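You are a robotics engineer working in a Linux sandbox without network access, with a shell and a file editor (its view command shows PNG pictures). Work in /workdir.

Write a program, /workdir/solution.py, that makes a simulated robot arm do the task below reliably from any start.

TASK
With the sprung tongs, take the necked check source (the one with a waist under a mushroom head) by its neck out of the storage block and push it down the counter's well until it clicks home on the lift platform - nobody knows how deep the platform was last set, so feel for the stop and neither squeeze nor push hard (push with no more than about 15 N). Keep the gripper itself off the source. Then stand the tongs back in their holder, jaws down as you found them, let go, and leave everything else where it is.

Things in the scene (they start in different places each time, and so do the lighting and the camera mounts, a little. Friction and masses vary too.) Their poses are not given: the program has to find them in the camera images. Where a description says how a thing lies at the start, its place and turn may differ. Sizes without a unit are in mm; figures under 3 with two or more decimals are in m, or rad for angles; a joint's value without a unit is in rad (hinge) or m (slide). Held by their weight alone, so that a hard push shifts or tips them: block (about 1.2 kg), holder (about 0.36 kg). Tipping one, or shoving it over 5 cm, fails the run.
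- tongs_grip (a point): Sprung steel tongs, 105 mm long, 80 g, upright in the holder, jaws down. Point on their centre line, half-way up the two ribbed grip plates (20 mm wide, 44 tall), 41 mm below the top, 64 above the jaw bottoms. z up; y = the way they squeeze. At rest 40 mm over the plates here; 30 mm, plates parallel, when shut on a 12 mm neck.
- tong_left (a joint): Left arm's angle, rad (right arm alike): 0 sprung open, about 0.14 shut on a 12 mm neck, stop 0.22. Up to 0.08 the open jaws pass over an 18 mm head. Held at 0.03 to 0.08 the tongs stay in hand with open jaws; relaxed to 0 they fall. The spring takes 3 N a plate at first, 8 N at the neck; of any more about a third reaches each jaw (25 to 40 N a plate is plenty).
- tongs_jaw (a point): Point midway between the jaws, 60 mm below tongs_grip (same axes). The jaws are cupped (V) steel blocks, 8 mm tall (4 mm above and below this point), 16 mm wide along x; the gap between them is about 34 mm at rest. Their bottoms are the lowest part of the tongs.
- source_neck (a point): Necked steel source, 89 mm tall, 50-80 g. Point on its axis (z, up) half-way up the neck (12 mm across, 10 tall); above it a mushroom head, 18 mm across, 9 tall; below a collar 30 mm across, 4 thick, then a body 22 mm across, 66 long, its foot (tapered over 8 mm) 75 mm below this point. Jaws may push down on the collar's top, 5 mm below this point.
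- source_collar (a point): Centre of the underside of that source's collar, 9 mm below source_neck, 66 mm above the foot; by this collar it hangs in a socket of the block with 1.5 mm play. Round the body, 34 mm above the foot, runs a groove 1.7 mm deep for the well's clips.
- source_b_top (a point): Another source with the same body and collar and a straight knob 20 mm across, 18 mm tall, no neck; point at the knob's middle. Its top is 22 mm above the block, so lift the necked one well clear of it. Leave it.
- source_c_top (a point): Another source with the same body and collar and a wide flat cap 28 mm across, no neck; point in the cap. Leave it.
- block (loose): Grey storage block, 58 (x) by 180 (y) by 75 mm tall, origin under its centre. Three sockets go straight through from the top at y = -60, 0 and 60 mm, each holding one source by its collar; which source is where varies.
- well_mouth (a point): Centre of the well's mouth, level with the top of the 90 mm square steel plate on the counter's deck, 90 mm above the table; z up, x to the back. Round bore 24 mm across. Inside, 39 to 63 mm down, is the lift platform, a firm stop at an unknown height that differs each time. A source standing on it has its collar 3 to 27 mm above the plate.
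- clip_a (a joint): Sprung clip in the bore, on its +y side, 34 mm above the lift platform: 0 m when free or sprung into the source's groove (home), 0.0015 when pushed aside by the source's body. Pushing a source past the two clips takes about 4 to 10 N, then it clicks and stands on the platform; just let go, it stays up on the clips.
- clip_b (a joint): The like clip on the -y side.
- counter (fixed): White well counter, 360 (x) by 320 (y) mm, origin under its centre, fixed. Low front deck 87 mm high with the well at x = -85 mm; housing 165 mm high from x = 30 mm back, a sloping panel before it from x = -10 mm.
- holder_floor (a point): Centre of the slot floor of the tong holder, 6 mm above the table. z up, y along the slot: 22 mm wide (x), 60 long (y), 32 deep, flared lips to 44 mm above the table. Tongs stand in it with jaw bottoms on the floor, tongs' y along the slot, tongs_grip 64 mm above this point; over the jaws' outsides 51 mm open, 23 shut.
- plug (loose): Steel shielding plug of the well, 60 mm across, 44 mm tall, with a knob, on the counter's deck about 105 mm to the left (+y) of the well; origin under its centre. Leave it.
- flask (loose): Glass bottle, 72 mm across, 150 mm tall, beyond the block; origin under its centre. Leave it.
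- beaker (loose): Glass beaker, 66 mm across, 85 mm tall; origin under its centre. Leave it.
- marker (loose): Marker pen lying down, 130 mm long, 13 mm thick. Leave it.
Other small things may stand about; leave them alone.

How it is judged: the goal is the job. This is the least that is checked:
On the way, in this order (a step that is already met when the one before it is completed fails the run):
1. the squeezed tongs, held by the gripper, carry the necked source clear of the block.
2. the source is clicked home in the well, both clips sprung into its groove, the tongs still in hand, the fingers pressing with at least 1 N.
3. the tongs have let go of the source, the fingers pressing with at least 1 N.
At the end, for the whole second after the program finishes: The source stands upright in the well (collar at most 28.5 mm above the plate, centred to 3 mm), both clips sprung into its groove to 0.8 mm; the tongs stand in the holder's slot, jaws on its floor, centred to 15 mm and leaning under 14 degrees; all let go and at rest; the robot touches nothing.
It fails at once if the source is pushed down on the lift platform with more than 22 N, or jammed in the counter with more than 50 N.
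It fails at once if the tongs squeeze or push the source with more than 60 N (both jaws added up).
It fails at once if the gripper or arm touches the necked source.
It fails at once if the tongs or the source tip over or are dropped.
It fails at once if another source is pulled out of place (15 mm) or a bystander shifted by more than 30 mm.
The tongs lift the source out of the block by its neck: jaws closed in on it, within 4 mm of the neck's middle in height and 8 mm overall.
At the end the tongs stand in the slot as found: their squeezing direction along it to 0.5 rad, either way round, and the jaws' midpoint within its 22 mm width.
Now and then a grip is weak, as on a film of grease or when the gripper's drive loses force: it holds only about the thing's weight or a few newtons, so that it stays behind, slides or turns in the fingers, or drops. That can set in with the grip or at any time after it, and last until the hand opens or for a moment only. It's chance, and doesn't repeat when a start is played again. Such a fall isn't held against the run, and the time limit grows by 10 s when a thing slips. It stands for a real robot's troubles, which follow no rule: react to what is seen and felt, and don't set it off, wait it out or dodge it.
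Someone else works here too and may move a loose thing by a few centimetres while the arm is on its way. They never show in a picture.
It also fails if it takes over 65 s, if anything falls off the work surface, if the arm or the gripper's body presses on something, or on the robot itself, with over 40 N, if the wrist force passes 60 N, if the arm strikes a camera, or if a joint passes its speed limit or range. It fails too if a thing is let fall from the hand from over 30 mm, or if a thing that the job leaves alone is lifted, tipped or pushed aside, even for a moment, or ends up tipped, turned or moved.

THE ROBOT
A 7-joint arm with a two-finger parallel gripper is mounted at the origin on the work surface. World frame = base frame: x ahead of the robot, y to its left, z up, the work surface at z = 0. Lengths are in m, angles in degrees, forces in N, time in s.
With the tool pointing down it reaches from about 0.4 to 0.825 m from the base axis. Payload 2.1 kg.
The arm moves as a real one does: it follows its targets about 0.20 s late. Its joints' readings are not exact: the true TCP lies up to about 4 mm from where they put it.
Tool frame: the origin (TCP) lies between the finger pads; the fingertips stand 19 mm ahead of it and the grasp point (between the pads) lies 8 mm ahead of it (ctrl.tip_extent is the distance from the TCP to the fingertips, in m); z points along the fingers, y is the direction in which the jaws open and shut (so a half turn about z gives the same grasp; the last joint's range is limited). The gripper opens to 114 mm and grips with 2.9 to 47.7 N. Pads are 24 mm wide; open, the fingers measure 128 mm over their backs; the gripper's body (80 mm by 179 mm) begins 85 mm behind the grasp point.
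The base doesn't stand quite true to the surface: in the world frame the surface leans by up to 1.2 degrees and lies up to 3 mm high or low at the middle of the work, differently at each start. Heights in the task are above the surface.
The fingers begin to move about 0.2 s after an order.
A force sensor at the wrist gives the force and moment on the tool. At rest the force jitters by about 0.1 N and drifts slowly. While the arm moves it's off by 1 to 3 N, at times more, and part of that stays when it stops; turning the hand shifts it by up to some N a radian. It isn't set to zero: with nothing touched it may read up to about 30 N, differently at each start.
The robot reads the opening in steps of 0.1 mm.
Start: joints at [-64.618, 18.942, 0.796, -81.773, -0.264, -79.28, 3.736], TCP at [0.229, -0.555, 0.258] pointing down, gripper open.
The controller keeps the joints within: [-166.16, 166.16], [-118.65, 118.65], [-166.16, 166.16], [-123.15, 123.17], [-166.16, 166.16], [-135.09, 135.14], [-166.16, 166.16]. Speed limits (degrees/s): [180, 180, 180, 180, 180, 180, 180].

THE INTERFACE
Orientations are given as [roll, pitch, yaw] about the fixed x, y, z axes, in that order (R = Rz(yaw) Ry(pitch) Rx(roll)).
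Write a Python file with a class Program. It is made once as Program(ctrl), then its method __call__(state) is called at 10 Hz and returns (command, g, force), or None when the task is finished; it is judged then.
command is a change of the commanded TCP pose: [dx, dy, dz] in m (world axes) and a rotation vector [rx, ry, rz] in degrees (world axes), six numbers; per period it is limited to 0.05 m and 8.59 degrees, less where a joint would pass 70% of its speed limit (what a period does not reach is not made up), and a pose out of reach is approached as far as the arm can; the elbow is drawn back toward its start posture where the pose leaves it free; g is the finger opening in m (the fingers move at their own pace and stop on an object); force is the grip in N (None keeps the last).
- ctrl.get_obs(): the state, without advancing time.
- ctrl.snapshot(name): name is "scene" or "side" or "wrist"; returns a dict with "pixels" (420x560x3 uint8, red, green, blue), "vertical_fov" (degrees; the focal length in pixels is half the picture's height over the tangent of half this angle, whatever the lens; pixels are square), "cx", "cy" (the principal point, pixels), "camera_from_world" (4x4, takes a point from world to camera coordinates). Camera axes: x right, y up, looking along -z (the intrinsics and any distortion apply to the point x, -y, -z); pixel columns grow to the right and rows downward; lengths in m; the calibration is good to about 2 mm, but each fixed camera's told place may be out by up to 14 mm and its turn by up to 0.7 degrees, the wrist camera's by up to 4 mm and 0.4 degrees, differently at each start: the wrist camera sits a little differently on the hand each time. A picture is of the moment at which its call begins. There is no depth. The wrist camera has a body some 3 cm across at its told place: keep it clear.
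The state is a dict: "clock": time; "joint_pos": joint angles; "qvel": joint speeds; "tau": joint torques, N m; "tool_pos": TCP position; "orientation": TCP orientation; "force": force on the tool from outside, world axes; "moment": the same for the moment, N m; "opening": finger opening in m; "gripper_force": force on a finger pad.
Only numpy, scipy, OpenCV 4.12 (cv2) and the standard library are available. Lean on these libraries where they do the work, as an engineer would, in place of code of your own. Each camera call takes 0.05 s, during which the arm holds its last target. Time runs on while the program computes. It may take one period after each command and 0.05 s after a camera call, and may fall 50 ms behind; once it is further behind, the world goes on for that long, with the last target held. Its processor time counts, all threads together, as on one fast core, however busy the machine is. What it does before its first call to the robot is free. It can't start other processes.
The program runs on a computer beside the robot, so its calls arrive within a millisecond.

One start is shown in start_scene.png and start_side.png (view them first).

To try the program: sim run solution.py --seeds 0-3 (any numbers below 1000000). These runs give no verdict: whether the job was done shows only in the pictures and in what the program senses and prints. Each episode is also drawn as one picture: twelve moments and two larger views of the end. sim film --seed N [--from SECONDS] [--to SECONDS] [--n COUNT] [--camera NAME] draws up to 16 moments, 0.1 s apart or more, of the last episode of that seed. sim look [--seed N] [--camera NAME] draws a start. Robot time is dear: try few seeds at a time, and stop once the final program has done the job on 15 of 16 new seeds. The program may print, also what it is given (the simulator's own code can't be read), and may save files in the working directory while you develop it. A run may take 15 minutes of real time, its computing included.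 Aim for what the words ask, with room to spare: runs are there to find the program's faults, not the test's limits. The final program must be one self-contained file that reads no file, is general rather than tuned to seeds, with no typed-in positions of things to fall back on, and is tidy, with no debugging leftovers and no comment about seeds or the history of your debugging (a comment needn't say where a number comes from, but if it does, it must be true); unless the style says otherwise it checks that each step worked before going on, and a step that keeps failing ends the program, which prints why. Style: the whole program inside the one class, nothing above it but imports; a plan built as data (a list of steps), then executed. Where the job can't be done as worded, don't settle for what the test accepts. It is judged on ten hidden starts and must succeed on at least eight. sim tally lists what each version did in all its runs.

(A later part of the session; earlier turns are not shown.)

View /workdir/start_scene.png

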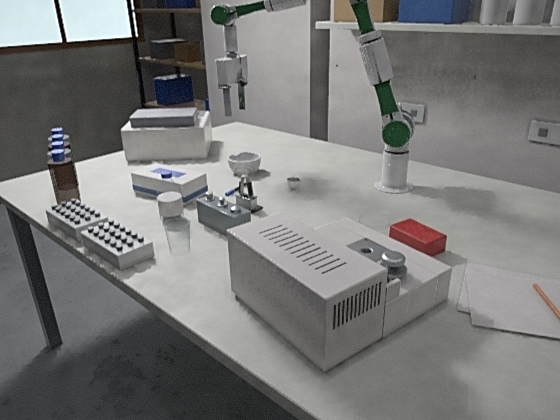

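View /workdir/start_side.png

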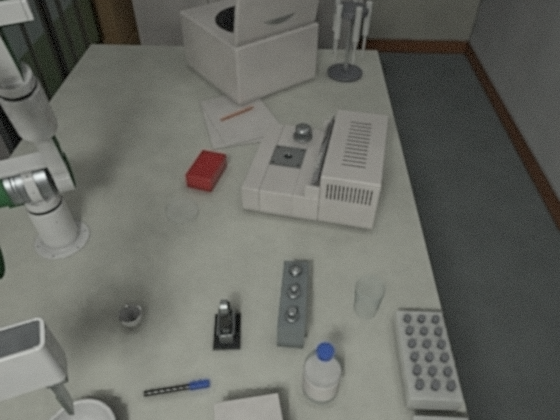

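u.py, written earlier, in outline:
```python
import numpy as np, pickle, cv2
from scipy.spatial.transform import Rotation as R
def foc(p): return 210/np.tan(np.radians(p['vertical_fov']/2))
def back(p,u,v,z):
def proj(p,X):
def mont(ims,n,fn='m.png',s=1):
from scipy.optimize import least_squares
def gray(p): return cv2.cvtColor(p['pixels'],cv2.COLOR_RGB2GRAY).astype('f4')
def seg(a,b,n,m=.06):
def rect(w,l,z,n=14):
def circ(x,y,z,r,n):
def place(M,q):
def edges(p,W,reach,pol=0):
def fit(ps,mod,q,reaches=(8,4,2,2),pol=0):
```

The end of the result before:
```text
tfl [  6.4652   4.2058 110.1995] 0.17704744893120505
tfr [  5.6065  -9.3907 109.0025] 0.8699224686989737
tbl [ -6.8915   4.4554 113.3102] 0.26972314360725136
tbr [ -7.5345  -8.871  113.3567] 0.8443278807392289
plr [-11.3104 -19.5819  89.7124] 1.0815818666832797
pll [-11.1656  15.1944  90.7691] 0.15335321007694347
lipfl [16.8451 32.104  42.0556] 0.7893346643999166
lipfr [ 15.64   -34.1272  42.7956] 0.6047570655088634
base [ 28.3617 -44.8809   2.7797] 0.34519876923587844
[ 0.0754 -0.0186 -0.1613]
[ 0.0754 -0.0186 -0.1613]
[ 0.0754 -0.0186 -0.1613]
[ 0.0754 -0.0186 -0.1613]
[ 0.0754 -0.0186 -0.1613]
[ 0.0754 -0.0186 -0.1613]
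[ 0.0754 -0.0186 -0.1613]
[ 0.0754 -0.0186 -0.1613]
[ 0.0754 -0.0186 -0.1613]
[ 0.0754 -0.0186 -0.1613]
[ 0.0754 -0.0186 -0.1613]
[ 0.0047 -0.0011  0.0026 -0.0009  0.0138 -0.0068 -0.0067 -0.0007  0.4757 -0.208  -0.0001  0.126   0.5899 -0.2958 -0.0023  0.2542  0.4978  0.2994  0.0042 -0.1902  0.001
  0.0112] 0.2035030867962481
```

```bash
cd /workdir; cat > p2.py <<'E'
import numpy as np, pickle, cv2
from scipy.spatial.transform import Rotation as R
np.set_printoptions(precision=4,suppress=True,linewidth=150)
class Program:
    def __init__(s,ctrl):
        s.c=ctrl; s.g=s.run(); s.rec=[]; s.log=[]; s.gap=.07; s.f=20; s.tag=''
    def __call__(s,st):
        s.st=st
        r=next(s.g,None); s.log.append((st,s.p.copy(),s.gap,s.tag))
        if r is None: pickle.dump((s.rec,s.log),open('d/p2.pkl','wb'))
        return r
    def snap(s,n='wrist'):
        st=s.c.get_obs(); s.rec.append((n,s.c.snapshot(n),st)); print(len(s.rec)-1,round(st['clock'],2),st['tool_pos'],st['tool_pos']-s.p,st['orientation'],st['force'],st['opening'],st['gripper_force'])
    def w(s,n):
        for i in range(n): yield [0]*6,s.gap,s.f
    def go(s,p,yaw,pitch=0,v=.3,w=5):
        p=np.array(p);Rt=R.from_euler('xyz',[180,pitch,yaw],degrees=True)
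        rv=(Rt*s.R.inv()).as_rotvec(degrees=True); d=p-s.p
        n=int(np.ceil(max(np.linalg.norm(d)/v*15,np.linalg.norm(rv)/5*1.5,4)))
        t=np.linspace(0,1,n+1);t=np.diff(t*t*(3-2*t))
        for k in t:
            s.p=s.p+d*k
            yield list(d*k)+list(rv*k),s.gap,s.f
        s.R=Rt
        yield from s.w(w)
    def down(s,step,n,F):
        f0=s.st['force'][2]
        for i in range(n):
            if s.st['force'][2]-f0>F: break
            s.p=s.p-[0,0,step]; yield [0,0,-step,0,0,0],s.gap,s.f
        yield from s.w(5)
    def run(s):
        st=s.st; s.p=np.array([0.229, -0.555, 0.258]); s.R=R.from_euler('xyz',[180,0,-67.6],degrees=True)
        y=6.7;h=np.array([.4754,-.2102,0.002]);b=np.array([.5899,-.2963,0]);w=np.array([.498,.2985,.007])
        yield from s.go(h+[0,0,.15],y,v=.4); s.snap()
        yield from s.go(h+[0,0,.078],y); s.snap(); s.tag='close'
        s.gap=.046; yield from s.w(5)
        for g in np.arange(.045,.0365,-.0005):
            s.gap=g; yield from s.w(1)
        yield from s.w(4); s.snap(); s.tag='lift'
        yield from s.go(h+[0,0,.2],y); s.snap(); s.tag='sweep'
        for g in (.034,.031,.028,.038):
            s.gap=g; yield from s.w(6); s.snap()
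        s.tag='toblock'
        yield from s.go(b+[0,0,.2],y); s.snap()
        yield from s.go(b+[0,0,.172],y); s.snap(); s.tag='over'
        yield from s.down(.001,15,2); s.snap(); s.gap=.034; yield from s.w(4); s.tag='touch'
        yield from s.down(.0004,30,1.5); s.snap()
        yield from s.go(s.p+[0,0,.0015],y,w=2); s.tag='shut'; s.f=28; s.gap=.02; yield from s.w(10); s.snap(); s.tag='pull'
        yield from s.go(b+[0,0,.3],y,v=.15); s.snap(); s.tag='carry'
        yield from s.go(w+[-.04,0,.28],y); s.snap()
        yield from s.go(w+[0,0,.24],y); s.snap(); s.snap('side');s.snap('scene'); s.tag='insert'
        yield from s.down(.001,20,8); s.snap()
        yield from s.down(.0005,130,12); s.snap()
E
sim run p2.py --seeds 0; python3 -c "
from u import *
r,l=pickle.load(open('d/p2.pkl','rb'))
mont([x[1]['pixels'][140:340,210:410] for x in r if x[0]=='wrist'],5,s=2)
for s,p,g,t in l:
  if t not in('','carry','toblock'): print(t,round(s['clock'],1),s['tool_pos']*1000,round(p[2]*1000,1),s['force'].round(1),s['moment'].round(2),round(g*1000,1),round(s['opening']*1000,1),round(s['gripper_force'],1))
" > o.txt; sed 's/  */ /g' o.txt | awk '{print}' | head -400 | python3 -c "
import sys,re
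for l in sys.stdin: print(re.sub(r'(\d\.\d\d)\d+',r'\1',l.rstrip()))"
```

View /workdir/m.png

```text
seed 0: ran (40.7 s)
  peaks (forces smoothed over 0.04 s; joint_speed as a share of its limit): {'wrist_N': 13.21, 'joint_speed': 0.21}
  printed:
    0 2.8 [ 0.4748 -0.21    0.1512] [-0.0006  0.0002 -0.0008] [-179.991     0.0581    6.7307] [  5.3892  14.4744 -26.8862] 0.06997199999999999 0.0
    1 3.75 [ 0.4761 -0.21    0.0803] [0.0007 0.0002 0.0003] [179.9542  -0.0715   6.7501] [  5.269   14.57   -26.9547] 0.06997199999999999 0.0
    2 6.4 [ 0.4755 -0.2098  0.0795] [ 0.0001  0.0004 -0.0005] [180.      -0.0088   6.7488] [  5.1571  14.4371 -27.537 ] 0.037044 4.272826337651168
    3 7.65 [ 0.4753 -0.2097  0.2008] [-0.0001  0.0005 -0.0012] [-179.9727    0.0429    6.7472] [  5.3087  14.5122 -27.5154] 0.037044 4.273007794845398
    4 8.3 [ 0.4755 -0.2098  0.2019] [ 0.0001  0.0004 -0.0001] [179.9848  -0.0392   6.7484] [  5.4923  14.6003 -27.5815] 0.034103999999999995 5.348813397868071
    5 8.95 [ 0.4755 -0.2098  0.2024] [0.0001 0.0004 0.0004] [179.9607  -0.0877   6.7486] [  5.0825  14.5715 -27.4076] 0.031163999999999997 7.400265410542488
    6 9.6 [ 0.4755 -0.2098  0.2015] [ 0.0001  0.0004 -0.0005] [-179.9979   -0.0032    6.7486] [  5.2809  14.4775 -27.3785] 0.028665 19.97801434539724
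    7 10.25 [ 0.4755 -0.2098  0.2015] [ 0.0001  0.0004 -0.0005] [-179.9975   -0.003     6.7482] [  5.0961  14.4168 -27.2607] 0.038072999999999996 3.924494141538162
    8 11.6 [ 0.5909 -0.294   0.1997] [ 0.001   0.0023 -0.0003] [-179.9946   -0.0876    6.9092] [  5.2508  15.0643 -27.3627] 0.038072999999999996 3.9228249846200924
    9 12.55 [ 0.59   -0.2959  0.1719] [ 0.0001  0.0004 -0.0001] [179.9978  -0.0088   6.7461] [  5.2512  14.6502 -27.2406] 0.038072999999999996 3.9235023768560495
    10 14.6 [ 0.59   -0.2959  0.1566] [ 0.0001  0.0004 -0.0004] [179.9997  -0.0074   6.7484] [  5.2286  14.6554 -27.2736] 0.038072999999999996 3.923395814053947
    11 17.35 [ 0.5901 -0.2961  0.1506] [0.0002 0.0002 0.0008] [179.9579  -0.0362   6.7459] [  5.0319  14.8438 -20.9926] 0.034103999999999995 5.39609600789845
    12 19.0 [ 0.5901 -0.2961  0.1505] [ 0.0002  0.0002 -0.0008] [179.9663  -0.0212   6.7242] [  5.9408  13.4443 -22.8231] 0.030135 27.977552711963654
    13 21.05 [ 0.5899 -0.2958  0.2993] [ 0.      0.0005 -0.0007] [-179.9859    0.0135    6.7501] [  5.1566  14.5805 -27.9784] 0.030135 27.991739809513092
    14 24.7 [0.4583 0.2985 0.2865] [ 0.0003  0.     -0.0005] [179.978   -0.0175   6.6838] [  5.0581  14.6404 -28.0247] 0.030135 27.991560101509094
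    15 25.65 [0.4983 0.2988 0.247 ] [ 0.0003  0.0003 -0.    ] [-179.9934   -0.0612    6.7317] [  5.2754  14.5199 -28.0084] 0.030135 27.991273999214172
    16 25.7 [0.4977 0.2998 0.2469] [-0.0003  0.0013 -0.0001] [-179.9861   -0.0522    6.8476] [  4.9124  14.3551 -27.6799] 0.030135 27.990970015525818
    17 25.75 [0.4974 0.3003 0.2468] [-0.0006  0.0018 -0.0002] [-179.9579   -0.0347    6.8892] [  4.9711  14.8399 -27.5916] 0.030135 27.991018295288086
    18 28.3 [0.4979 0.2988 0.2263] [-0.0001  0.0003 -0.0007] [179.9864   0.0195   6.7506] [  5.0455  14.8474 -27.8556] 0.030135 27.991373240947723
    19 39.35 [0.4995 0.2983 0.1792] [ 0.0015 -0.0002  0.0047] [179.9236  -0.232    6.7685] [  4.7559  14.5511 -13.2448] 0.030135 27.943904399871826
seed 0 drawn, picture: /workdir/pics/film_3_0.png
1 run
close 3.8 [ 476.05 -210.01 80.32] 80.0 [ 5.3 14.6 -27. ] [ 0.27 -0.14 -0.02] 46.0 70.0 0.0
close 3.9 [ 475.34 -209.71 79.57] 80.0 [ 5.3 14.3 -26.9] [ 0.27 -0.15 -0.03] 46.0 70.0 0.0
close 4.0 [ 474.84 -209.52 79.17] 80.0 [ 4.9 14.7 -26.7] [ 0.27 -0.15 -0.03] 46.0 70.0 0.0
close 4.1 [ 474.30 -209.32 78.77] 80.0 [ 5.2 14.5 -26.7] [ 0.27 -0.15 -0.02] 46.0 61.6 0.0
close 4.2 [ 473.78 -209.12 78.46 ] 80.0 [ 5.3 14.6 -26.6] [ 0.29 -0.15 -0.02] 46.0 49.5 0.0
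close 4.3 [ 474.05 -209.25 78.74] 80.0 [ 5.4 14.5 -26.6] [ 0.26 -0.16 -0.04] 45.0 46.5 0.0
close 4.4 [ 474.65 -209.44 79.08] 80.0 [ 5. 14.6 -26.7] [ 0.27 -0.15 -0.03] 44.5 46.0 0.0
close 4.5 [ 475.00 -209.57 79.27] 80.0 [ 5.3 14.5 -26.8] [ 0.26 -0.15 -0.03] 44.0 46.0 0.0
close 4.6 [ 475.21 -209.64 79.39] 80.0 [ 5.3 14.6 -26.8] [ 0.26 -0.15 -0.03] 43.5 45.1 0.0
close 4.7 [ 475.33 -209.69 79.45] 80.0 [ 5.1 14.6 -26.7] [ 0.26 -0.14 -0.03] 43.0 44.5 0.0
close 4.8 [ 475.40 -209.71 79.48] 80.0 [ 5.2 14.6 -26.8] [ 0.27 -0.14 -0.03] 42.5 44.1 0.0
close 4.9 [ 475.44 -209.70 79.50] 80.0 [ 5.2 14.6 -26.8] [ 0.28 -0.13 -0.02] 42.0 43.5 0.0
close 5.0 [ 475.24 -209.56 79.50] 80.0 [ 5.2 14.6 -26.7] [ 0.28 -0.15 -0.03] 41.5 43.1 0.0
close 5.1 [ 475.14 -209.55 79.50 ] 80.0 [ 5.1 14.6 -26.9] [ 0.29 -0.15 -0.02] 41.0 42.6 0.9
close 5.2 [ 475.22 -209.73 79.49] 80.0 [ 5. 14.4 -27. ] [ 0.26 -0.14 -0.03] 40.5 42.2 2.6
close 5.3 [ 475.27 -209.75 79.48 ] 80.0 [ 5.2 14.5 -27. ] [ 0.26 -0.14 -0.03] 40.0 41.6 2.8
close 5.4 [ 475.32 -209.74 79.46] 80.0 [ 5.1 14.6 -27.1] [ 0.25 -0.13 -0.03] 39.5 41.2 2.9
close 5.5 [ 475.36 -209.72 79.45 ] 80.0 [ 5.1 14.4 -27.3] [ 0.26 -0.14 -0.02] 39.0 40.6 3.1
close 5.6 [ 475.38 -209.70 79.44] 80.0 [ 5.1 14.3 -27.3] [ 0.27 -0.15 -0.03] 38.5 40.1 3.3
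close 5.7 [ 475.39 -209.68 79.43] 80.0 [ 5. 14.5 -27.4] [ 0.27 -0.15 -0.03] 38.0 39.7 3.4
close 5.8 [ 475.40 -209.67 79.43] 80.0 [ 5.2 14.5 -27.5] [ 0.27 -0.14 -0.02] 37.5 39.1 3.6
close 5.9 [ 475.42 -209.68 79.45] 80.0 [ 5.2 14.5 -27.4] [ 0.27 -0.15 -0.03] 37.0 38.7 3.7
close 6.0 [ 475.45 -209.70 79.48] 80.0 [ 5.4 14.5 -27.4] [ 0.27 -0.14 -0.02] 37.0 38.2 3.9
close 6.1 [ 475.47 -209.72 79.50 ] 80.0 [ 5.2 14.6 -27.4] [ 0.27 -0.14 -0.03] 37.0 37.6 4.1
close 6.2 [ 475.49 -209.73 79.52] 80.0 [ 5.2 14.5 -27.4] [ 0.27 -0.14 -0.02] 37.0 37.2 4.3
close 6.3 [ 475.50 -209.74 79.53] 80.0 [ 5.1 14.5 -27.5] [ 0.27 -0.15 -0.02] 37.0 37.0 4.3
lift 6.4 [ 475.51 -209.75 79.53] 86.8 [ 5.2 14.4 -27.5] [ 0.28 -0.14 -0.02] 37.0 37.0 4.3
lift 6.5 [ 475.55 -209.76 79.73] 104.2 [ 5. 14.3 -27.6] [ 0.27 -0.15 -0.03] 37.0 37.0 4.3
lift 6.7 [ 475.13 -209.55 81.57] 128.0 [ 5.6 14.4 -28.5] [ 0.28 -0.16 -0.03] 37.0 37.0 4.3
lift 6.8 [ 474.70 -209.42 91.38] 154.0 [ 5.2 14.3 -28. ] [ 0.28 -0.14 -0.03] 37.0 37.0 4.3
lift 6.8 [ 475.26 -209.69 108.92] 177.8 [ 6.1 14.3 -27. ] [ 0.27 -0.15 -0.03] 37.0 37.0 4.3
lift 7.0 [ 475.83 -209.92 130.90] 195.2 [ 5. 14.5 -27.1] [ 0.27 -0.15 -0.04] 37.0 37.0 4.3
lift 7.0 [ 476.28 -210.11 154.17] 202.0 [ 5.3 14. -26.7] [ 0.27 -0.15 -0.03] 37.0 37.0 4.3
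lift 7.2 [ 476.49 -210.23 174.81] 202.0 [ 5.7 15.1 -26. ] [ 0.27 -0.15 -0.03] 37.0 37.0 4.3
lift 7.2 [ 476.39 -210.20 189.00] 202.0 [ 5.1 14.7 -27.5] [ 0.27 -0.15 -0.03] 37.0 37.0 4.3
lift 7.3 [ 475.90 -209.96 196.05] 202.0 [ 5.6 14.5 -26.8] [ 0.28 -0.15 -0.03] 37.0 37.0 4.3
lift 7.5 [ 475.50 -209.76 198.92] 202.0 [ 5.3 14.7 -27.4] [ 0.27 -0.15 -0.03] 37.0 37.0 4.3
lift 7.5 [ 475.35 -209.69 200.15] 202.0 [ 5.5 14.7 -27.4] [ 0.28 -0.15 -0.03] 37.0 37.0 4.3
sweep 7.7 [ 475.34 -209.69 200.76] 202.0 [ 5.3 14.5 -27.5] [ 0.28 -0.15 -0.02] 34.0 37.0 4.3
sweep 7.8 [ 475.40 -209.71 201.21] 202.0 [ 5.5 14.8 -27.6] [ 0.28 -0.16 -0.02] 34.0 37.0 4.3
sweep 7.9 [ 475.43 -209.73 201.37] 202.0 [ 5.4 14.8 -27.6] [ 0.27 -0.15 -0.03] 34.0 37.0 4.3
sweep 8.0 [ 475.46 -209.74 201.51] 202.0 [ 5.4 14.7 -27.5] [ 0.27 -0.16 -0.03] 34.0 34.5 5.2
sweep 8.1 [ 475.48 -209.75 201.63 ] 202.0 [ 5.5 14.8 -27.4] [ 0.27 -0.16 -0.02] 34.0 34.1 5.3
sweep 8.2 [ 475.49 -209.75 201.75] 202.0 [ 5.4 14.6 -27.5] [ 0.28 -0.16 -0.03] 34.0 34.1 5.3
sweep 8.3 [ 475.50 -209.75 201.86] 202.0 [ 5.5 14.6 -27.6] [ 0.28 -0.15 -0.03] 31.0 34.1 5.3
sweep 8.4 [ 475.51 -209.75 202.00] 202.0 [ 5.3 14.7 -27.3] [ 0.28 -0.15 -0.03] 31.0 34.1 5.3
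sweep 8.6 [ 475.51 -209.76 202.08] 202.0 [ 5.3 14.6 -27.5] [ 0.27 -0.15 -0.02] 31.0 34.1 5.3
sweep 8.7 [ 475.52 -209.76 202.17] 202.0 [ 5.4 14.4 -27.6] [ 0.28 -0.14 -0.04] 31.0 31.6 7.0
sweep 8.8 [ 475.52 -209.76 202.26] 202.0 [ 5.3 14.6 -27.6] [ 0.28 -0.15 -0.02] 31.0 31.2 7.4
sweep 8.8 [ 475.52 -209.76 202.34] 202.0 [ 5.3 14.6 -27.6] [ 0.29 -0.15 -0.03] 31.0 31.2 7.4
sweep 8.9 [ 475.51 -209.77 202.39 ] 202.0 [ 5.1 14.6 -27.4] [ 0.27 -0.14 -0.03] 28.0 31.2 7.4
sweep 9.1 [ 475.48 -209.74 201.99] 202.0 [ 5.1 14.6 -27.5] [ 0.27 -0.15 -0.03] 28.0 31.2 7.4
sweep 9.2 [ 475.47 -209.74 201.78] 202.0 [ 5.2 14.4 -27.5] [ 0.28 -0.15 -0.03] 28.0 31.2 7.4
sweep 9.3 [ 475.47 -209.74 201.66] 202.0 [ 5.2 14.4 -27.4] [ 0.27 -0.15 -0.03] 28.0 28.8 17.9
sweep 9.4 [ 475.48 -209.75 201.59] 202.0 [ 5.3 14.5 -27.4] [ 0.28 -0.14 -0.03] 28.0 28.7 20.0
sweep 9.5 [ 475.48 -209.75 201.55 ] 202.0 [ 5.1 14.5 -27.5] [ 0.28 -0.15 -0.03] 28.0 28.7 20.0
sweep 9.6 [ 475.48 -209.75 201.54 ] 202.0 [ 5.3 14.5 -27.4] [ 0.27 -0.14 -0.02] 38.0 28.7 20.0
sweep 9.8 [ 475.48 -209.75 201.53] 202.0 [ 5.1 14.4 -27.4] [ 0.27 -0.14 -0.03] 38.0 28.7 20.0
sweep 9.8 [ 475.48 -209.75 201.54] 202.0 [ 5.3 14.5 -27.3] [ 0.27 -0.14 -0.02] 38.0 28.7 20.0
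sweep 9.9 [ 475.47 -209.77 201.54] 202.0 [ 5.2 14.5 -27.3] [ 0.26 -0.15 -0.03] 38.0 35.7 4.5
sweep 10.1 [ 475.48 -209.74 201.53] 202.0 [ 5.2 14.4 -27.5] [ 0.27 -0.15 -0.03] 38.0 37.8 4.0
sweep 10.2 [ 475.48 -209.74 201.54] 202.0 [ 5.2 14.4 -27.4] [ 0.27 -0.15 -0.03] 38.0 38.1 3.9
over 12.6 [ 590.01 -295.91 171.85] 171.0 [ 5.3 14.7 -27.2] [ 0.28 -0.16 -0.03] 38.0 38.1 3.9
over 12.7 [ 590.02 -295.89 171.60] 170.0 [ 5.3 14.6 -27.4] [ 0.27 -0.15 -0.02] 38.0 38.1 3.9
over 12.8 [ 590.02 -295.88 171.23] 169.0 [ 5.2 14.8 -27.2] [ 0.28 -0.14 -0.03] 38.0 38.1 3.9
over 12.9 [ 590.00 -295.86 170.36] 168.0 [ 5.3 14.6 -27.4] [ 0.28 -0.15 -0.04] 38.0 38.1 3.9
over 13.0 [ 589.99 -295.85 169.39] 167.0 [ 5.4 14.3 -27.3] [ 0.28 -0.14 -0.03] 38.0 38.1 3.9
over 13.1 [ 589.99 -295.85 168.40] 166.0 [ 5.4 14.7 -27.5] [ 0.27 -0.16 -0.03] 38.0 38.1 3.9
over 13.2 [ 589.99 -295.85 167.41] 165.0 [ 5.3 14.6 -27.2] [ 0.28 -0.14 -0.03] 38.0 38.1 3.9
over 13.3 [ 590.00 -295.86 166.42] 164.0 [ 5.4 14.3 -27.7] [ 0.27 -0.14 -0.03] 38.0 38.1 3.9
over 13.4 [ 590.00 -295.86 165.42] 163.0 [ 5.1 14.5 -27.4] [ 0.27 -0.15 -0.02] 38.0 38.1 3.9
over 13.5 [ 590.00 -295.86 164.43 ] 162.0 [ 5. 14.7 -27.4] [ 0.28 -0.13 -0.02] 38.0 38.1 3.9
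over 13.6 [ 590.00 -295.86 163.43] 161.0 [ 5.1 14.5 -27.5] [ 0.28 -0.14 -0.02] 38.0 38.1 3.9
over 13.7 [ 590.00 -295.86 162.43] 160.0 [ 5.3 14.5 -27.4] [ 0.28 -0.15 -0.03] 38.0 38.1 3.9
over 13.8 [ 590.00 -295.86 161.43] 159.0 [ 5.1 14.3 -27.2] [ 0.27 -0.15 -0.02] 38.0 38.1 3.9
over 13.9 [ 590.00 -295.86 160.43] 158.0 [ 5. 14.5 -27.2] [ 0.28 -0.15 -0.02] 38.0 38.1 3.9
over 14.0 [ 590.00 -295.86 159.43] 157.0 [ 5.2 14.8 -27.1] [ 0.28 -0.15 -0.02] 38.0 38.1 3.9
over 14.1 [ 590.00 -295.86 158.43] 157.0 [ 5. 14.7 -27. ] [ 0.29 -0.15 -0.03] 38.0 38.1 3.9
over 14.2 [ 589.99 -295.85 157.47] 157.0 [ 5.3 14.6 -27.4] [ 0.28 -0.15 -0.03] 38.0 38.1 3.9
over 14.3 [ 589.98 -295.84 156.91] 157.0 [ 5.2 14.7 -27.3] [ 0.27 -0.15 -0.03] 38.0 38.1 3.9
over 14.4 [ 590.00 -295.86 156.69] 157.0 [ 5.3 14.5 -27.5] [ 0.29 -0.15 -0.03] 38.0 38.1 3.9
over 14.5 [ 590.01 -295.86 156.61] 157.0 [ 5.2 14.6 -27.3] [ 0.28 -0.14 -0.03] 38.0 38.1 3.9
over 14.6 [ 590.01 -295.86 156.56] 157.0 [ 5.2 14.7 -27.3] [ 0.27 -0.15 -0.03] 34.0 38.1 3.9
over 14.8 [ 590.00 -295.86 156.50] 157.0 [ 5.1 14.4 -27.3] [ 0.28 -0.14 -0.03] 34.0 38.1 3.9
over 14.8 [ 590.00 -295.86 156.48] 157.0 [ 5.2 14.4 -27.3] [ 0.28 -0.14 -0.03] 34.0 38.1 3.9
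over 14.9 [ 590.14 -295.97 156.46] 157.0 [ 5.1 14.4 -27.5] [ 0.27 -0.15 -0.02] 34.0 34.7 5.2
touch 15.1 [ 590.39 -296.18 156.45] 156.6 [ 5.2 14.4 -27.3] [ 0.25 -0.12 -0.03] 34.0 34.3 5.4
touch 15.2 [ 590.42 -296.17 156.45] 156.2 [ 4.9 14.5 -27.4] [ 0.25 -0.14 -0.02] 34.0 34.1 5.5
touch 15.2 [ 590.35 -296.10 156.27] 155.8 [ 5.2 14.5 -27.3] [ 0.25 -0.14 -0.03] 34.0 34.1 5.5
touch 15.3 [ 590.35 -296.02 156.06] 155.4 [ 5.2 14.3 -27.3] [ 0.25 -0.15 -0.02] 34.0 34.1 5.5
touch 15.4 [ 590.34 -296.01 155.85] 155.0 [ 5.3 14.5 -27.3] [ 0.25 -0.15 -0.02] 34.0 34.1 5.5
touch 15.6 [ 590.34 -296.00 155.48] 154.6 [ 5.1 14.1 -27.6] [ 0.25 -0.14 -0.03] 34.0 34.1 5.4
touch 15.7 [ 590.3 -295.95 154.98] 154.2 [ 5.5 14.2 -27.5] [ 0.26 -0.15 -0.03] 34.0 34.1 5.4
touch 15.8 [ 590.09 -295.74 154.50] 153.8 [ 5.6 14.5 -27.5] [ 0.28 -0.15 -0.03] 34.0 34.1 5.3
touch 15.8 [ 590.04 -295.76 154.09] 153.4 [ 5.3 14.6 -27.4] [ 0.27 -0.14 -0.03] 34.0 34.1 5.3
touch 15.9 [ 590.03 -295.80 153.69] 153.0 [ 5.3 14.8 -27.4] [ 0.27 -0.14 -0.02] 34.0 34.1 5.3
touch 16.1 [ 590.02 -295.82 153.29] 152.6 [ 5.2 14.5 -27.4] [ 0.27 -0.14 -0.04] 34.0 34.1 5.3
touch 16.1 [ 590.01 -295.84 152.89] 152.2 [ 5.3 14.6 -27.5] [ 0.28 -0.14 -0.03] 34.0 34.1 5.3
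touch 16.2 [ 590.01 -295.85 152.49] 151.8 [ 5.3 14.5 -27.4] [ 0.28 -0.15 -0.03] 34.0 34.1 5.3
touch 16.4 [ 590.00 -295.85 152.09] 151.4 [ 5.2 14.5 -27.3] [ 0.28 -0.14 -0.02] 34.0 34.1 5.3
touch 16.4 [ 590.00 -295.86 151.69] 151.0 [ 5.1 14.5 -27.4] [ 0.27 -0.15 -0.02] 34.0 34.1 5.3
touch 16.6 [ 590.00 -295.86 151.30] 150.6 [ 5.2 14.7 -27.4] [ 0.27 -0.15 -0.02] 34.0 34.1 5.3
touch 16.6 [ 590.00 -295.86 150.90] 150.2 [ 5.2 14.6 -27.2] [ 0.28 -0.14 -0.02] 34.0 34.1 5.3
touch 16.8 [ 590.02 -295.92 150.81] 149.8 [ 5.1 14.8 -26.3] [ 0.29 -0.15 -0.02] 34.0 34.1 5.2
touch 16.9 [ 590.02 -295.95 150.76] 149.8 [ 5.2 14.8 -25.3] [ 0.29 -0.15 -0.02] 34.0 34.1 5.2
touch 16.9 [ 590.02 -295.98 150.72] 149.8 [ 5.3 14.6 -24.2] [ 0.29 -0.16 -0.03] 34.0 34.1 5.3
touch 17.1 [ 590.01 -296.00 150.68] 149.8 [ 5.3 14.6 -23.2] [ 0.3 -0.16 -0.03] 34.0 34.1 5.3
touch 17.1 [ 590.02 -296.02 150.64] 149.8 [ 5. 14.7 -22.2] [ 0.31 -0.14 -0.02] 34.0 34.1 5.3
touch 17.2 [ 590.09 -296.07 150.60] 149.8 [ 4.8 14.9 -21.2] [ 0.34 -0.09 -0.03] 34.0 34.1 5.4
touch 17.4 [ 590.11 -296.08 150.59] 150.0 [ 5. 14.8 -21. ] [ 0.35 -0.09 -0.02] 34.0 34.1 5.4
touch 17.5 [ 590.12 -296.09 150.59] 150.5 [ 4.9 14.8 -20.8] [ 0.35 -0.08 -0.03] 34.0 34.1 5.4
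touch 17.6 [ 590.12 -296.09 150.59 ] 151.1 [ 4.9 14.7 -21. ] [ 0.36 -0.08 -0.02] 34.0 34.1 5.4
touch 17.7 [ 590.13 -296.09 150.59] 151.3 [ 5. 14.9 -20.9] [ 0.36 -0.08 -0.02] 34.0 34.1 5.4
touch 17.8 [ 590.09 -296.08 150.59] 151.3 [ 5. 15. -20.8] [ 0.33 -0.1 -0.02] 34.0 34.1 5.4
touch 17.9 [ 590.03 -296.05 150.60] 151.3 [ 5.2 14.8 -20.9] [ 0.31 -0.16 -0.02] 34.0 34.1 5.4
shut 18.0 [ 589.99 -296.04 150.60] 151.3 [ 5.4 14.8 -20.8] [ 0.3 -0.17 -0.03] 20.0 34.1 5.4
shut 18.1 [ 590.00 -296.03 150.60] 151.3 [ 5.4 14.6 -21. ] [ 0.3 -0.17 -0.03] 20.0 34.1 5.4
shut 18.2 [ 590.00 -296.04 150.60] 151.3 [ 5.3 14.7 -20.9] [ 0.3 -0.17 -0.03] 20.0 34.1 5.4
shut 18.3 [ 590.44 -296.50 150.47] 151.3 [ 5.6 14.6 -23.2] [ 0.34 -0.21 -0.02] 20.0 30.1 28.0
shut 18.4 [ 590.46 -296.48 150.46] 151.3 [ 5.5 14.5 -22.8] [ 0.31 -0.18 -0.03] 20.0 30.1 28.0
shut 18.5 [ 590.47 -296.47 150.46] 151.3 [ 5.3 14.3 -22.6] [ 0.29 -0.17 -0.02] 20.0 30.1 28.0
shut 18.6 [ 590.47 -296.46 150.46 ] 151.3 [ 5.2 14.4 -22.4] [ 0.27 -0.16 -0.03] 20.0 30.1 28.0
shut 18.7 [ 590.45 -296.45 150.47] 151.3 [ 5.7 14.1 -22.8] [ 0.21 -0.23 -0.03] 20.0 30.1 28.0
shut 18.8 [ 590.44 -296.42 150.47 ] 151.3 [ 5.9 13.8 -23.2] [ 0.11 -0.32 -0.03] 20.0 30.1 28.0
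shut 18.9 [ 590.24 -296.23 150.47] 151.3 [ 6. 13.8 -22.9] [ 0.09 -0.32 -0.03] 20.0 30.1 28.0
pull 19.0 [ 590.13 -296.11 150.48 ] 153.2 [ 5.9 13.4 -22.8] [ 0.07 -0.33 -0.03] 20.0 30.1 28.0
pull 19.1 [ 589.96 -295.95 150.48] 158.5 [ 6.2 13.6 -22.7] [ 0.08 -0.35 -0.03] 20.0 30.1 28.0
pull 19.2 [ 589.49 -295.63 150.50] 166.8 [ 6.1 13.8 -23.3] [ 0.04 -0.46 -0.03] 20.0 30.1 28.0
pull 19.4 [ 589.13 -295.31 151.14] 177.4 [ 7.3 12.8 -29.1] [-0.17 -0.71 -0.03] 20.0 30.1 28.0
pull 19.4 [ 588.25 -295.23 156.13] 189.9 [ 6.3 13.8 -28.5] [-0.05 -0.58 -0.03] 20.0 30.1 28.0
pull 19.6 [ 588.06 -295.32 165.67] 203.6 [ 5.8 13.8 -28.8] [ 0.11 -0.33 -0.03] 20.0 30.1 28.0
pull 19.6 [ 588.51 -294.90 177.36] 218.2 [ 5.3 14.9 -28.1] [ 0.24 -0.18 -0.03] 20.0 30.1 28.0
pull 19.8 [ 589.48 -294.55 190.59 ] 233.1 [ 4.7 14.1 -28. ] [ 0.19 -0.13 -0.02] 20.0 30.1 28.0
pull 19.9 [ 589.40 -294.76 204.80] 247.7 [ 4.7 14. -28.7] [ 0.25 -0.14 -0.02] 20.0 30.1 28.0
pull 19.9 [ 589.32 -294.80 219.44] 261.4 [ 5. 13.8 -27.8] [ 0.27 -0.14 -0.03] 20.0 30.1 28.0
pull 20.1 [ 589.66 -295.19 234.10] 273.9 [ 5.1 14. -28.7] [ 0.28 -0.15 -0.03] 20.0 30.1 28.0
pull 20.1 [ 589.9 -295.51 248.32] 284.5 [ 5.4 13.8 -27.5] [ 0.28 -0.15 -0.03] 20.0 30.1 28.0
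pull 20.2 [ 590.01 -295.71 261.62] 292.8 [ 5.1 14.5 -28. ] [ 0.27 -0.15 -0.02] 20.0 30.1 28.0
pull 20.4 [ 590.05 -295.82 273.53] 298.1 [ 5. 14.5 -28. ] [ 0.27 -0.15 -0.03] 20.0 30.1 28.0
pull 20.4 [ 590.05 -295.87 283.51] 300.0 [ 5. 14.9 -27.9] [ 0.28 -0.15 -0.04] 20.0 30.1 28.0
pull 20.6 [ 590.03 -295.89 291.06] 300.0 [ 5.2 14.4 -27.9] [ 0.28 -0.14 -0.03] 20.0 30.1 28.0
pull 20.6 [ 590.00 -295.88 295.72] 300.0 [ 5.4 14.4 -28. ] [ 0.28 -0.14 -0.03] 20.0 30.1 28.0
pull 20.8 [ 589.95 -295.84 297.87] 300.0 [ 5.1 14.6 -28. ] [ 0.28 -0.14 -0.03] 20.0 30.1 28.0
pull 20.9 [ 589.92 -295.80 298.70] 300.0 [ 5.2 14.5 -27.8] [ 0.28 -0.14 -0.02] 20.0 30.1 28.0
pull 20.9 [ 589.92 -295.80 299.06] 300.0 [ 5.2 14.6 -28. ] [ 0.28 -0.15 -0.02] 20.0 30.1 28.0
insert 25.6 [498.26 298.78 246.97] 246.0 [ 5.3 14.5 -28. ] [ 0.27 -0.15 -0.03] 20.0 30.1 28.0
insert 25.9 [497.81 299.53 246.65] 245.0 [ 5.1 14.7 -27.8] [ 0.27 -0.13 -0.02] 20.0 30.1 28.0
insert 26.0 [498.03 299.37 246.25] 244.0 [ 5.2 14.6 -27.8] [ 0.27 -0.14 -0.02] 20.0 30.1 28.0
insert 26.1 [498.32 299.33 245.70] 243.0 [ 5.3 14.5 -27.5] [ 0.27 -0.13 -0.03] 20.0 30.1 28.0
insert 26.2 [498.65 299.39 245.10] 242.0 [ 5. 14.4 -28.1] [ 0.26 -0.14 -0.03] 20.0 30.1 28.0
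insert 26.3 [498.97 299.53 244.50] 241.0 [ 5.3 14.6 -28.2] [ 0.26 -0.14 -0.02] 20.0 30.1 28.0
insert 26.4 [499.29 299.71 243.89] 240.0 [ 5.3 14.4 -27.8] [ 0.26 -0.12 -0.03] 20.0 30.1 28.0
insert 26.5 [499.06 299.56 242.63 ] 239.0 [ 5.1 14.6 -27.8] [ 0.27 -0.14 -0.02] 20.0 30.1 28.0
insert 26.6 [498.69 299.32 241.15] 238.0 [ 5. 14.6 -27.8] [ 0.26 -0.13 -0.02] 20.0 30.1 28.0
insert 26.7 [498.45 299.16 239.84] 237.0 [ 5.1 14.8 -28.1] [ 0.27 -0.13 -0.03] 20.0 30.1 28.0
insert 26.8 [498.30 299.07 238.66] 236.0 [ 5.1 14.4 -28. ] [ 0.27 -0.14 -0.02] 20.0 30.1 28.0
insert 26.9 [498.21 299.01 237.56] 235.0 [ 5. 14.4 -28. ] [ 0.27 -0.14 -0.02] 20.0 30.1 28.0
insert 27.0 [498.16 298.99 236.50] 234.0 [ 5. 14.6 -27.8] [ 0.27 -0.14 -0.02] 20.0 30.1 28.0
insert 27.1 [498.13 298.97 235.47] 233.0 [ 5.6 14.6 -28. ] [ 0.27 -0.14 -0.03] 20.0 30.1 28.0
insert 27.2 [498.12 298.96 234.46] 232.0 [ 5. 14.5 -27.9] [ 0.27 -0.14 -0.02] 20.0 30.1 28.0
insert 27.3 [498.11 298.95 233.45] 231.0 [ 5.5 14.6 -28.3] [ 0.27 -0.14 -0.02] 20.0 30.1 28.0
insert 27.4 [498.11 298.95 232.44] 230.0 [ 5.4 14.6 -27.9] [ 0.27 -0.15 -0.03] 20.0 30.1 28.0
insert 27.5 [498.10 298.95 231.43] 229.0 [ 5.4 14.8 -27.7] [ 0.28 -0.14 -0.03] 20.0 30.1 28.0
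insert 27.6 [498.05 298.98 230.43] 228.0 [ 5.1 14.7 -27.7] [ 0.29 -0.12 -0.03] 20.0 30.1 28.0
insert 27.7 [498.01 299.04 229.42] 227.0 [ 5.1 14.6 -28. ] [ 0.29 -0.1 -0.02] 20.0 30.1 28.0
insert 27.8 [498.03 299.03 228.42] 227.0 [ 5.2 14.8 -27.9] [ 0.29 -0.1 -0.02] 20.0 30.1 28.0
insert 27.9 [498.03 299.01 227.47] 227.0 [ 5.1 14.5 -27.9] [ 0.31 -0.1 -0.02] 20.0 30.1 28.0
insert 28.0 [498.04 298.99 226.91] 227.0 [ 5.1 14.7 -27.9] [ 0.3 -0.1 -0.02] 20.0 30.1 28.0
insert 28.1 [498.05 298.97 226.67] 227.0 [ 5.2 14.7 -27.8] [ 0.31 -0.11 -0.03] 20.0 30.1 28.0
insert 28.2 [497.99 298.91 226.49] 227.0 [ 5. 14.7 -28. ] [ 0.3 -0.1 -0.03] 20.0 30.1 28.0
insert 28.3 [497.89 298.81 226.32] 226.5 [ 5. 14.8 -27.9] [ 0.3 -0.11 -0.03] 20.0 30.1 28.0
insert 28.4 [497.77 298.69 226.11] 226.0 [ 5. 14.7 -27.9] [ 0.3 -0.11 -0.03] 20.0 30.1 28.0
insert 28.6 [497.79 298.70 225.91] 225.5 [ 5.2 14.7 -28. ] [ 0.29 -0.11 -0.02] 20.0 30.1 28.0
insert 28.6 [497.88 298.78 225.66] 225.0 [ 5.4 14.6 -27.9] [ 0.3 -0.11 -0.03] 20.0 30.1 28.0
insert 28.8 [498.01 298.90 225.37 ] 224.5 [ 5. 14.7 -27.9] [ 0.31 -0.11 -0.03] 20.0 30.1 28.0
insert 28.9 [498.15 299.01 225.08] 224.0 [ 5.2 14.7 -28. ] [ 0.31 -0.09 -0.02] 20.0 30.1 28.0
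insert 28.9 [498.15 299.00 224.80] 223.5 [ 5.2 14.8 -27.9] [ 0.3 -0.1 -0.02] 20.0 30.1 28.0
insert 29.1 [498.18 299.01 224.48] 223.0 [ 5. 14.8 -27.7] [ 0.3 -0.1 -0.02] 20.0 30.1 28.0
insert 29.1 [498.16 298.99 223.82] 222.5 [ 5.3 14.5 -27.9] [ 0.3 -0.1 -0.03] 20.0 30.1 28.0
insert 29.2 [498.13 298.97 223.18] 222.0 [ 4.9 14.7 -27.9] [ 0.31 -0.1 -0.02] 20.0 30.1 28.0
insert 29.4 [498.11 298.95 222.60] 221.5 [ 5.2 14.8 -27.6] [ 0.3 -0.1 -0.03] 20.0 30.1 28.0
insert 29.4 [498.10 298.94 222.05] 221.0 [ 5.1 14.8 -27.9] [ 0.31 -0.1 -0.03] 20.0 30.1 28.0
insert 29.6 [498.09 298.94 221.52] 220.5 [ 5.1 14.8 -28.1] [ 0.3 -0.1 -0.02] 20.0 30.1 28.0
insert 29.6 [498.09 298.94 221.00] 220.0 [ 5.2 14.8 -28.2] [ 0.31 -0.1 -0.03] 20.0 30.1 28.0
insert 29.8 [498.09 298.94 220.49] 219.5 [ 5.2 15. -27.9] [ 0.3 -0.1 -0.03] 20.0 30.1 28.0
insert 29.9 [498.09 298.94 219.99] 219.0 [ 5.3 15. -28.1] [ 0.31 -0.1 -0.02] 20.0 30.1 28.0
insert 29.9 [498.09 298.94 219.49] 218.5 [ 5.1 14.9 -28.1] [ 0.31 -0.09 -0.03] 20.0 30.1 28.0
insert 30.1 [498.09 298.94 218.99 ] 218.0 [ 5.2 14.9 -28. ] [ 0.3 -0.1 -0.02] 20.0 30.1 28.0
insert 30.1 [498.09 298.94 218.49] 217.5 [ 5. 14.6 -27.7] [ 0.31 -0.11 -0.03] 20.0 30.1 28.0
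insert 30.2 [498.09 298.95 217.98] 217.0 [ 5.1 14.8 -28. ] [ 0.31 -0.1 -0.02] 20.0 30.1 28.0
insert 30.4 [498.09 298.94 217.48] 216.5 [ 5.3 14.8 -28.1] [ 0.31 -0.1 -0.03] 20.0 30.1 28.0
insert 30.4 [498.09 298.95 216.98] 216.0 [ 5.2 14.7 -27.9] [ 0.31 -0.09 -0.03] 20.0 30.1 28.0
insert 30.6 [498.09 298.95 216.48] 215.5 [ 5.2 14.4 -27.9] [ 0.31 -0.09 -0.03] 20.0 30.1 28.0
insert 30.6 [498.09 298.95 215.98] 215.0 [ 5.2 14.8 -27.9] [ 0.32 -0.1 -0.03] 20.0 30.1 28.0
insert 30.8 [498.09 298.94 215.48 ] 214.5 [ 4.9 14.9 -27.8] [ 0.31 -0.09 -0.03] 20.0 30.1 28.0
insert 30.9 [498.09 298.95 214.98] 214.0 [ 5.3 14.9 -27.7] [ 0.32 -0.09 -0.03] 20.0 30.1 28.0
insert 30.9 [498.10 298.94 214.48] 213.5 [ 5. 14.7 -27.5] [ 0.32 -0.09 -0.02] 20.0 30.1 28.0
insert 31.1 [498.10 298.94 213.98] 213.0 [ 5.1 14.8 -27.9] [ 0.31 -0.09 -0.02] 20.0 30.1 28.0
insert 31.1 [498.10 298.94 213.48] 212.5 [ 5.1 14.7 -27.7] [ 0.31 -0.1 -0.02] 20.0 30.1 28.0
insert 31.2 [498.10 298.94 212.98] 212.0 [ 5.4 14.7 -28.1] [ 0.31 -0.1 -0.02] 20.0 30.1 28.0
insert 31.4 [498.10 298.94 212.48] 211.5 [ 5.2 14.7 -27.9] [ 0.31 -0.09 -0.02] 20.0 30.1 28.0
insert 31.4 [498.10 298.94 211.98 ] 211.0 [ 5.2 14.7 -27.7] [ 0.31 -0.1 -0.02] 20.0 30.1 28.0
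insert 31.6 [498.10 298.94 211.49] 210.5 [ 5.2 14.7 -27.7] [ 0.31 -0.1 -0.02] 20.0 30.1 28.0
insert 31.6 [498.10 298.95 210.98] 210.0 [ 5.1 14.7 -27.8] [ 0.32 -0.09 -0.03] 20.0 30.1 28.0
insert 31.8 [498.14 299.01 210.51] 209.5 [ 5.1 15. -27.7] [ 0.32 -0.11 -0.03] 20.0 30.1 28.0
insert 31.9 [498.20 299.06 210.04] 209.0 [ 5.1 15.1 -27.4] [ 0.33 -0.1 -0.03] 20.0 30.1 28.0
insert 31.9 [498.28 299.04 209.76] 208.5 [ 5. 14.8 -26.8] [ 0.32 -0.08 -0.03] 20.0 30.1 28.0
insert 32.0 [498.29 298.99 209.45] 208.0 [ 5.1 14.8 -26.3] [ 0.32 -0.09 -0.02] 20.0 30.1 28.0
insert 32.1 [498.30 298.98 208.92] 207.5 [ 5.2 14.7 -26. ] [ 0.32 -0.09 -0.03] 20.0 30.1 28.0
insert 32.2 [498.27 298.95 208.31] 207.0 [ 5.3 14.8 -26.4] [ 0.31 -0.09 -0.02] 20.0 30.1 28.0
insert 32.4 [498.21 298.92 207.63] 206.5 [ 4.9 14.8 -26.6] [ 0.32 -0.1 -0.03] 20.0 30.1 28.0
insert 32.5 [498.24 298.95 206.93] 206.0 [ 5.1 14.8 -26.8] [ 0.31 -0.11 -0.03] 20.0 30.1 28.0
insert 32.5 [498.25 298.98 206.49] 205.5 [ 5. 14.6 -26.3] [ 0.31 -0.11 -0.02] 20.0 30.1 28.0
insert 32.6 [498.25 299.00 206.08] 205.0 [ 5.2 14.4 -26.2] [ 0.31 -0.11 -0.03] 20.0 30.1 28.0
insert 32.8 [498.24 299.03 205.40] 204.5 [ 5.3 14.7 -26.5] [ 0.31 -0.11 -0.02] 20.0 30.1 28.0
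insert 32.9 [498.23 299.03 204.77] 204.0 [ 4.9 14.6 -26.9] [ 0.32 -0.11 -0.02] 20.0 30.1 28.0
insert 33.0 [498.18 299.01 204.30] 203.5 [ 5.2 14.7 -27.1] [ 0.33 -0.13 -0.02] 20.0 30.1 28.0
insert 33.0 [498.17 299.00 203.87] 203.0 [ 5.2 14.8 -26.9] [ 0.33 -0.12 -0.03] 20.0 30.1 28.0
insert 33.1 [498.15 299.00 203.42] 202.5 [ 5.4 14.9 -27. ] [ 0.33 -0.14 -0.03] 20.0 30.1 28.0
insert 33.2 [498.14 298.99 202.96 ] 202.0 [ 5.4 14.9 -27. ] [ 0.33 -0.14 -0.03] 20.0 30.1 28.0
insert 33.4 [498.13 298.99 202.47] 201.5 [ 5.6 14.7 -26.9] [ 0.34 -0.14 -0.03] 20.0 30.1 28.0
insert 33.5 [498.13 298.99 201.98] 201.0 [ 5.2 15. -27. ] [ 0.35 -0.14 -0.03] 20.0 30.1 28.0
insert 33.5 [498.12 298.98 201.49] 200.5 [ 5.3 14.8 -27.2] [ 0.33 -0.14 -0.03] 20.0 30.1 28.0
insert 33.6 [498.11 298.98 200.99] 200.0 [ 5.5 14.9 -27. ] [ 0.35 -0.15 -0.03] 20.0 30.1 28.0
insert 33.8 [498.11 298.97 200.49] 199.5 [ 5.4 14.7 -27.3] [ 0.35 -0.14 -0.03] 20.0 30.1 28.0
insert 33.9 [498.10 298.97 199.99] 199.0 [ 5.4 14.7 -27. ] [ 0.35 -0.15 -0.03] 20.0 30.1 28.0
insert 34.0 [498.10 298.97 199.49] 198.5 [ 5.3 14.7 -26.9] [ 0.35 -0.13 -0.02] 20.0 30.1 28.0
insert 34.0 [498.10 298.97 198.99] 198.0 [ 5.3 14.8 -27.1] [ 0.35 -0.14 -0.03] 20.0 30.1 28.0
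insert 34.1 [498.10 298.97 198.48] 197.5 [ 5.5 14.8 -27. ] [ 0.35 -0.14 -0.03] 20.0 30.1 28.0
insert 34.2 [498.10 298.97 197.99] 197.0 [ 5.2 14.7 -27.1] [ 0.36 -0.14 -0.03] 20.0 30.1 28.0
insert 34.4 [498.10 298.97 197.49] 196.5 [ 5.5 14.8 -27.1] [ 0.36 -0.16 -0.03] 20.0 30.1 28.0
insert 34.5 [498.10 298.96 196.99] 196.0 [ 5.3 14.7 -27.2] [ 0.36 -0.15 -0.03] 20.0 30.1 28.0
insert 34.5 [498.10 298.96 196.49] 195.5 [ 5.2 14.9 -26.9] [ 0.36 -0.14 -0.02] 20.0 30.1 28.0
insert 34.6 [498.10 298.96 195.99] 195.0 [ 5.3 14.8 -26.9] [ 0.38 -0.14 -0.02] 20.0 30.1 28.0
insert 34.8 [498.09 298.96 195.49] 194.5 [ 5.4 15. -26.9] [ 0.38 -0.14 -0.02] 20.0 30.1 28.0
insert 34.9 [498.10 298.96 194.98] 194.0 [ 5.4 15.1 -27. ] [ 0.37 -0.14 -0.03] 20.0 30.1 28.0
insert 35.0 [498.09 298.96 194.49] 193.5 [ 5.4 14.8 -27. ] [ 0.38 -0.15 -0.03] 20.0 30.1 28.0
insert 35.0 [498.09 298.96 193.99] 193.0 [ 5.4 14.9 -27.2] [ 0.37 -0.14 -0.03] 20.0 30.1 28.0
insert 35.1 [498.09 298.96 193.48] 192.5 [ 5.4 14.7 -27.2] [ 0.37 -0.14 -0.03] 20.0 30.1 28.0
insert 35.2 [498.09 298.96 192.99] 192.0 [ 5.2 14.8 -26.8] [ 0.39 -0.14 -0.03] 20.0 30.1 28.0
insert 35.4 [498.10 298.96 192.49] 191.5 [ 5.3 14.9 -26.9] [ 0.38 -0.15 -0.03] 20.0 30.1 28.0
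insert 35.5 [498.10 298.95 191.98] 191.0 [ 5.1 14.8 -27.1] [ 0.38 -0.14 -0.03] 20.0 30.1 28.0
insert 35.5 [498.10 298.96 191.48] 190.5 [ 5.3 14.8 -27. ] [ 0.38 -0.14 -0.02] 20.0 30.1 28.0
insert 35.6 [498.09 298.96 190.98] 190.0 [ 5.3 14.8 -27.1] [ 0.38 -0.14 -0.03] 20.0 30.1 28.0
insert 35.8 [498.09 298.96 190.48] 189.5 [ 5.2 14.9 -27.3] [ 0.39 -0.14 -0.03] 20.0 30.1 28.0
insert 35.9 [498.09 298.96 189.99] 189.0 [ 5.1 14.9 -27.1] [ 0.39 -0.13 -0.02] 20.0 30.1 28.0
insert 36.0 [498.10 298.96 189.49] 188.5 [ 5.2 15. -26.9] [ 0.39 -0.14 -0.02] 20.0 30.1 28.0
insert 36.0 [498.09 298.96 188.99] 188.0 [ 5.3 14.8 -27. ] [ 0.39 -0.13 -0.03] 20.0 30.1 28.0
insert 36.1 [498.10 298.95 188.49 ] 187.5 [ 5.1 14.9 -27. ] [ 0.39 -0.14 -0.03] 20.0 30.1 28.0
insert 36.2 [498.10 298.96 187.99] 187.0 [ 5.3 15. -27. ] [ 0.39 -0.14 -0.03] 20.0 30.1 28.0
insert 36.4 [498.10 298.96 187.48] 186.5 [ 5.1 14.7 -27. ] [ 0.4 -0.13 -0.03] 20.0 30.1 28.0
insert 36.5 [498.09 298.96 186.98] 186.0 [ 5.2 14.9 -27.1] [ 0.4 -0.13 -0.03] 20.0 30.1 28.0
insert 36.5 [498.09 298.96 186.48 ] 185.5 [ 5.4 15. -27. ] [ 0.41 -0.13 -0.03] 20.0 30.1 28.0
insert 36.6 [498.09 298.96 185.98] 185.0 [ 5.1 15. -27.2] [ 0.4 -0.13 -0.02] 20.0 30.1 28.0
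insert 36.8 [498.09 298.96 185.48] 184.5 [ 5. 15. -27.2] [ 0.39 -0.13 -0.03] 20.0 30.1 28.0
insert 36.9 [498.09 298.95 184.97] 184.0 [ 5.1 15. -26.9] [ 0.4 -0.13 -0.03] 20.0 30.1 28.0
insert 37.0 [498.07 298.94 184.41 ] 183.5 [ 5.6 15.3 -27.3] [ 0.41 -0.15 -0.03] 20.0 30.1 28.0
insert 37.0 [498.01 298.89 183.75] 183.0 [ 5.5 14.9 -28. ] [ 0.4 -0.16 -0.02] 20.0 30.1 28.0
insert 37.1 [497.95 298.83 183.13] 182.5 [ 5.3 14.9 -28.3] [ 0.41 -0.17 -0.02] 20.0 30.1 28.0
insert 37.2 [497.93 298.82 182.63] 182.0 [ 5.4 14.8 -28.3] [ 0.39 -0.17 -0.02] 20.0 30.1 28.0
insert 37.4 [497.96 298.84 182.23] 181.5 [ 5.3 14.9 -28.6] [ 0.4 -0.16 -0.03] 20.0 30.1 28.0
insert 37.5 [497.95 298.83 181.71] 181.0 [ 5.4 14.8 -29. ] [ 0.38 -0.17 -0.02] 20.0 30.1 28.0
insert 37.5 [497.96 298.88 181.25] 180.5 [ 5.5 14.7 -29. ] [ 0.39 -0.16 -0.03] 20.0 30.1 28.0
insert 37.6 [498.04 298.93 181.00] 180.0 [ 5.2 14.7 -28. ] [ 0.38 -0.12 -0.03] 20.0 30.1 28.0
insert 37.8 [498.14 298.87 180.70] 179.5 [ 5.2 14.5 -27.8] [ 0.34 -0.1 -0.02] 20.0 30.1 28.0
insert 37.9 [498.17 298.85 180.22] 179.0 [ 4.9 14.7 -26.9] [ 0.35 -0.09 -0.02] 20.0 30.1 28.0
insert 38.0 [498.47 298.91 180.15] 178.5 [ 5.2 14.7 -25.7] [ 0.32 -0.08 -0.02] 20.0 30.1 28.0
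insert 38.0 [498.76 298.95 180.03] 178.0 [ 5. 14.6 -24.7] [ 0.31 -0.11 -0.02] 20.0 30.1 28.0
insert 38.1 [499.00 298.92 179.60] 177.5 [ 5.2 14.4 -23.5] [ 0.28 -0.17 -0.02] 20.0 30.1 28.0
insert 38.2 [499.24 298.88 179.51 ] 177.0 [ 5.2 14.3 -21.5] [ 0.24 -0.15 -0.03] 20.0 30.1 28.0
insert 38.4 [499.28 298.80 179.46 ] 176.5 [ 5.4 14.4 -19.7] [ 0.23 -0.15 -0.03] 20.0 30.1 28.0
insert 38.5 [499.31 298.73 179.42] 176.0 [ 5.3 14.4 -18.8] [ 0.22 -0.15 -0.03] 20.0 30.1 28.0
insert 38.5 [499.32 298.66 179.39] 175.5 [ 5.3 14.4 -17.7] [ 0.24 -0.15 -0.03] 20.0 30.1 28.0
insert 38.6 [499.33 298.58 179.35] 175.0 [ 5.3 14.5 -16.9] [ 0.23 -0.15 -0.02] 20.0 30.1 28.0
insert 38.8 [499.34 298.49 179.32] 174.5 [ 5.3 14.6 -15.9] [ 0.24 -0.14 -0.02] 20.0 30.1 28.0
insert 38.9 [499.36 298.40 179.28 ] 174.5 [ 5.2 14.5 -15.1] [ 0.25 -0.13 -0.03] 20.0 30.1 28.0
insert 39.0 [499.40 298.32 179.24] 174.5 [ 5.2 14.7 -14. ] [ 0.26 -0.09 -0.02] 20.0 30.1 27.9
insert 39.0 [499.45 298.32 179.23 ] 174.5 [ 5. 14.6 -13.4] [ 0.24 -0.05 -0.03] 20.0 30.1 27.9
insert 39.1 [499.46 298.33 179.22] 174.5 [ 4.7 14.7 -13.4] [ 0.24 -0.02 -0.03] 20.0 30.1 27.9
insert 39.2 [499.47 298.33 179.22] 174.5 [ 4.7 14.6 -13.2] [ 0.24 -0.03 -0.03] 20.0 30.1 27.9
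insert 39.4 [499.47 298.33 179.22] 174.5 [ 4.8 14.6 -13.2] [ 0.24 -0.02 -0.03] 20.0 30.1 27.9
```

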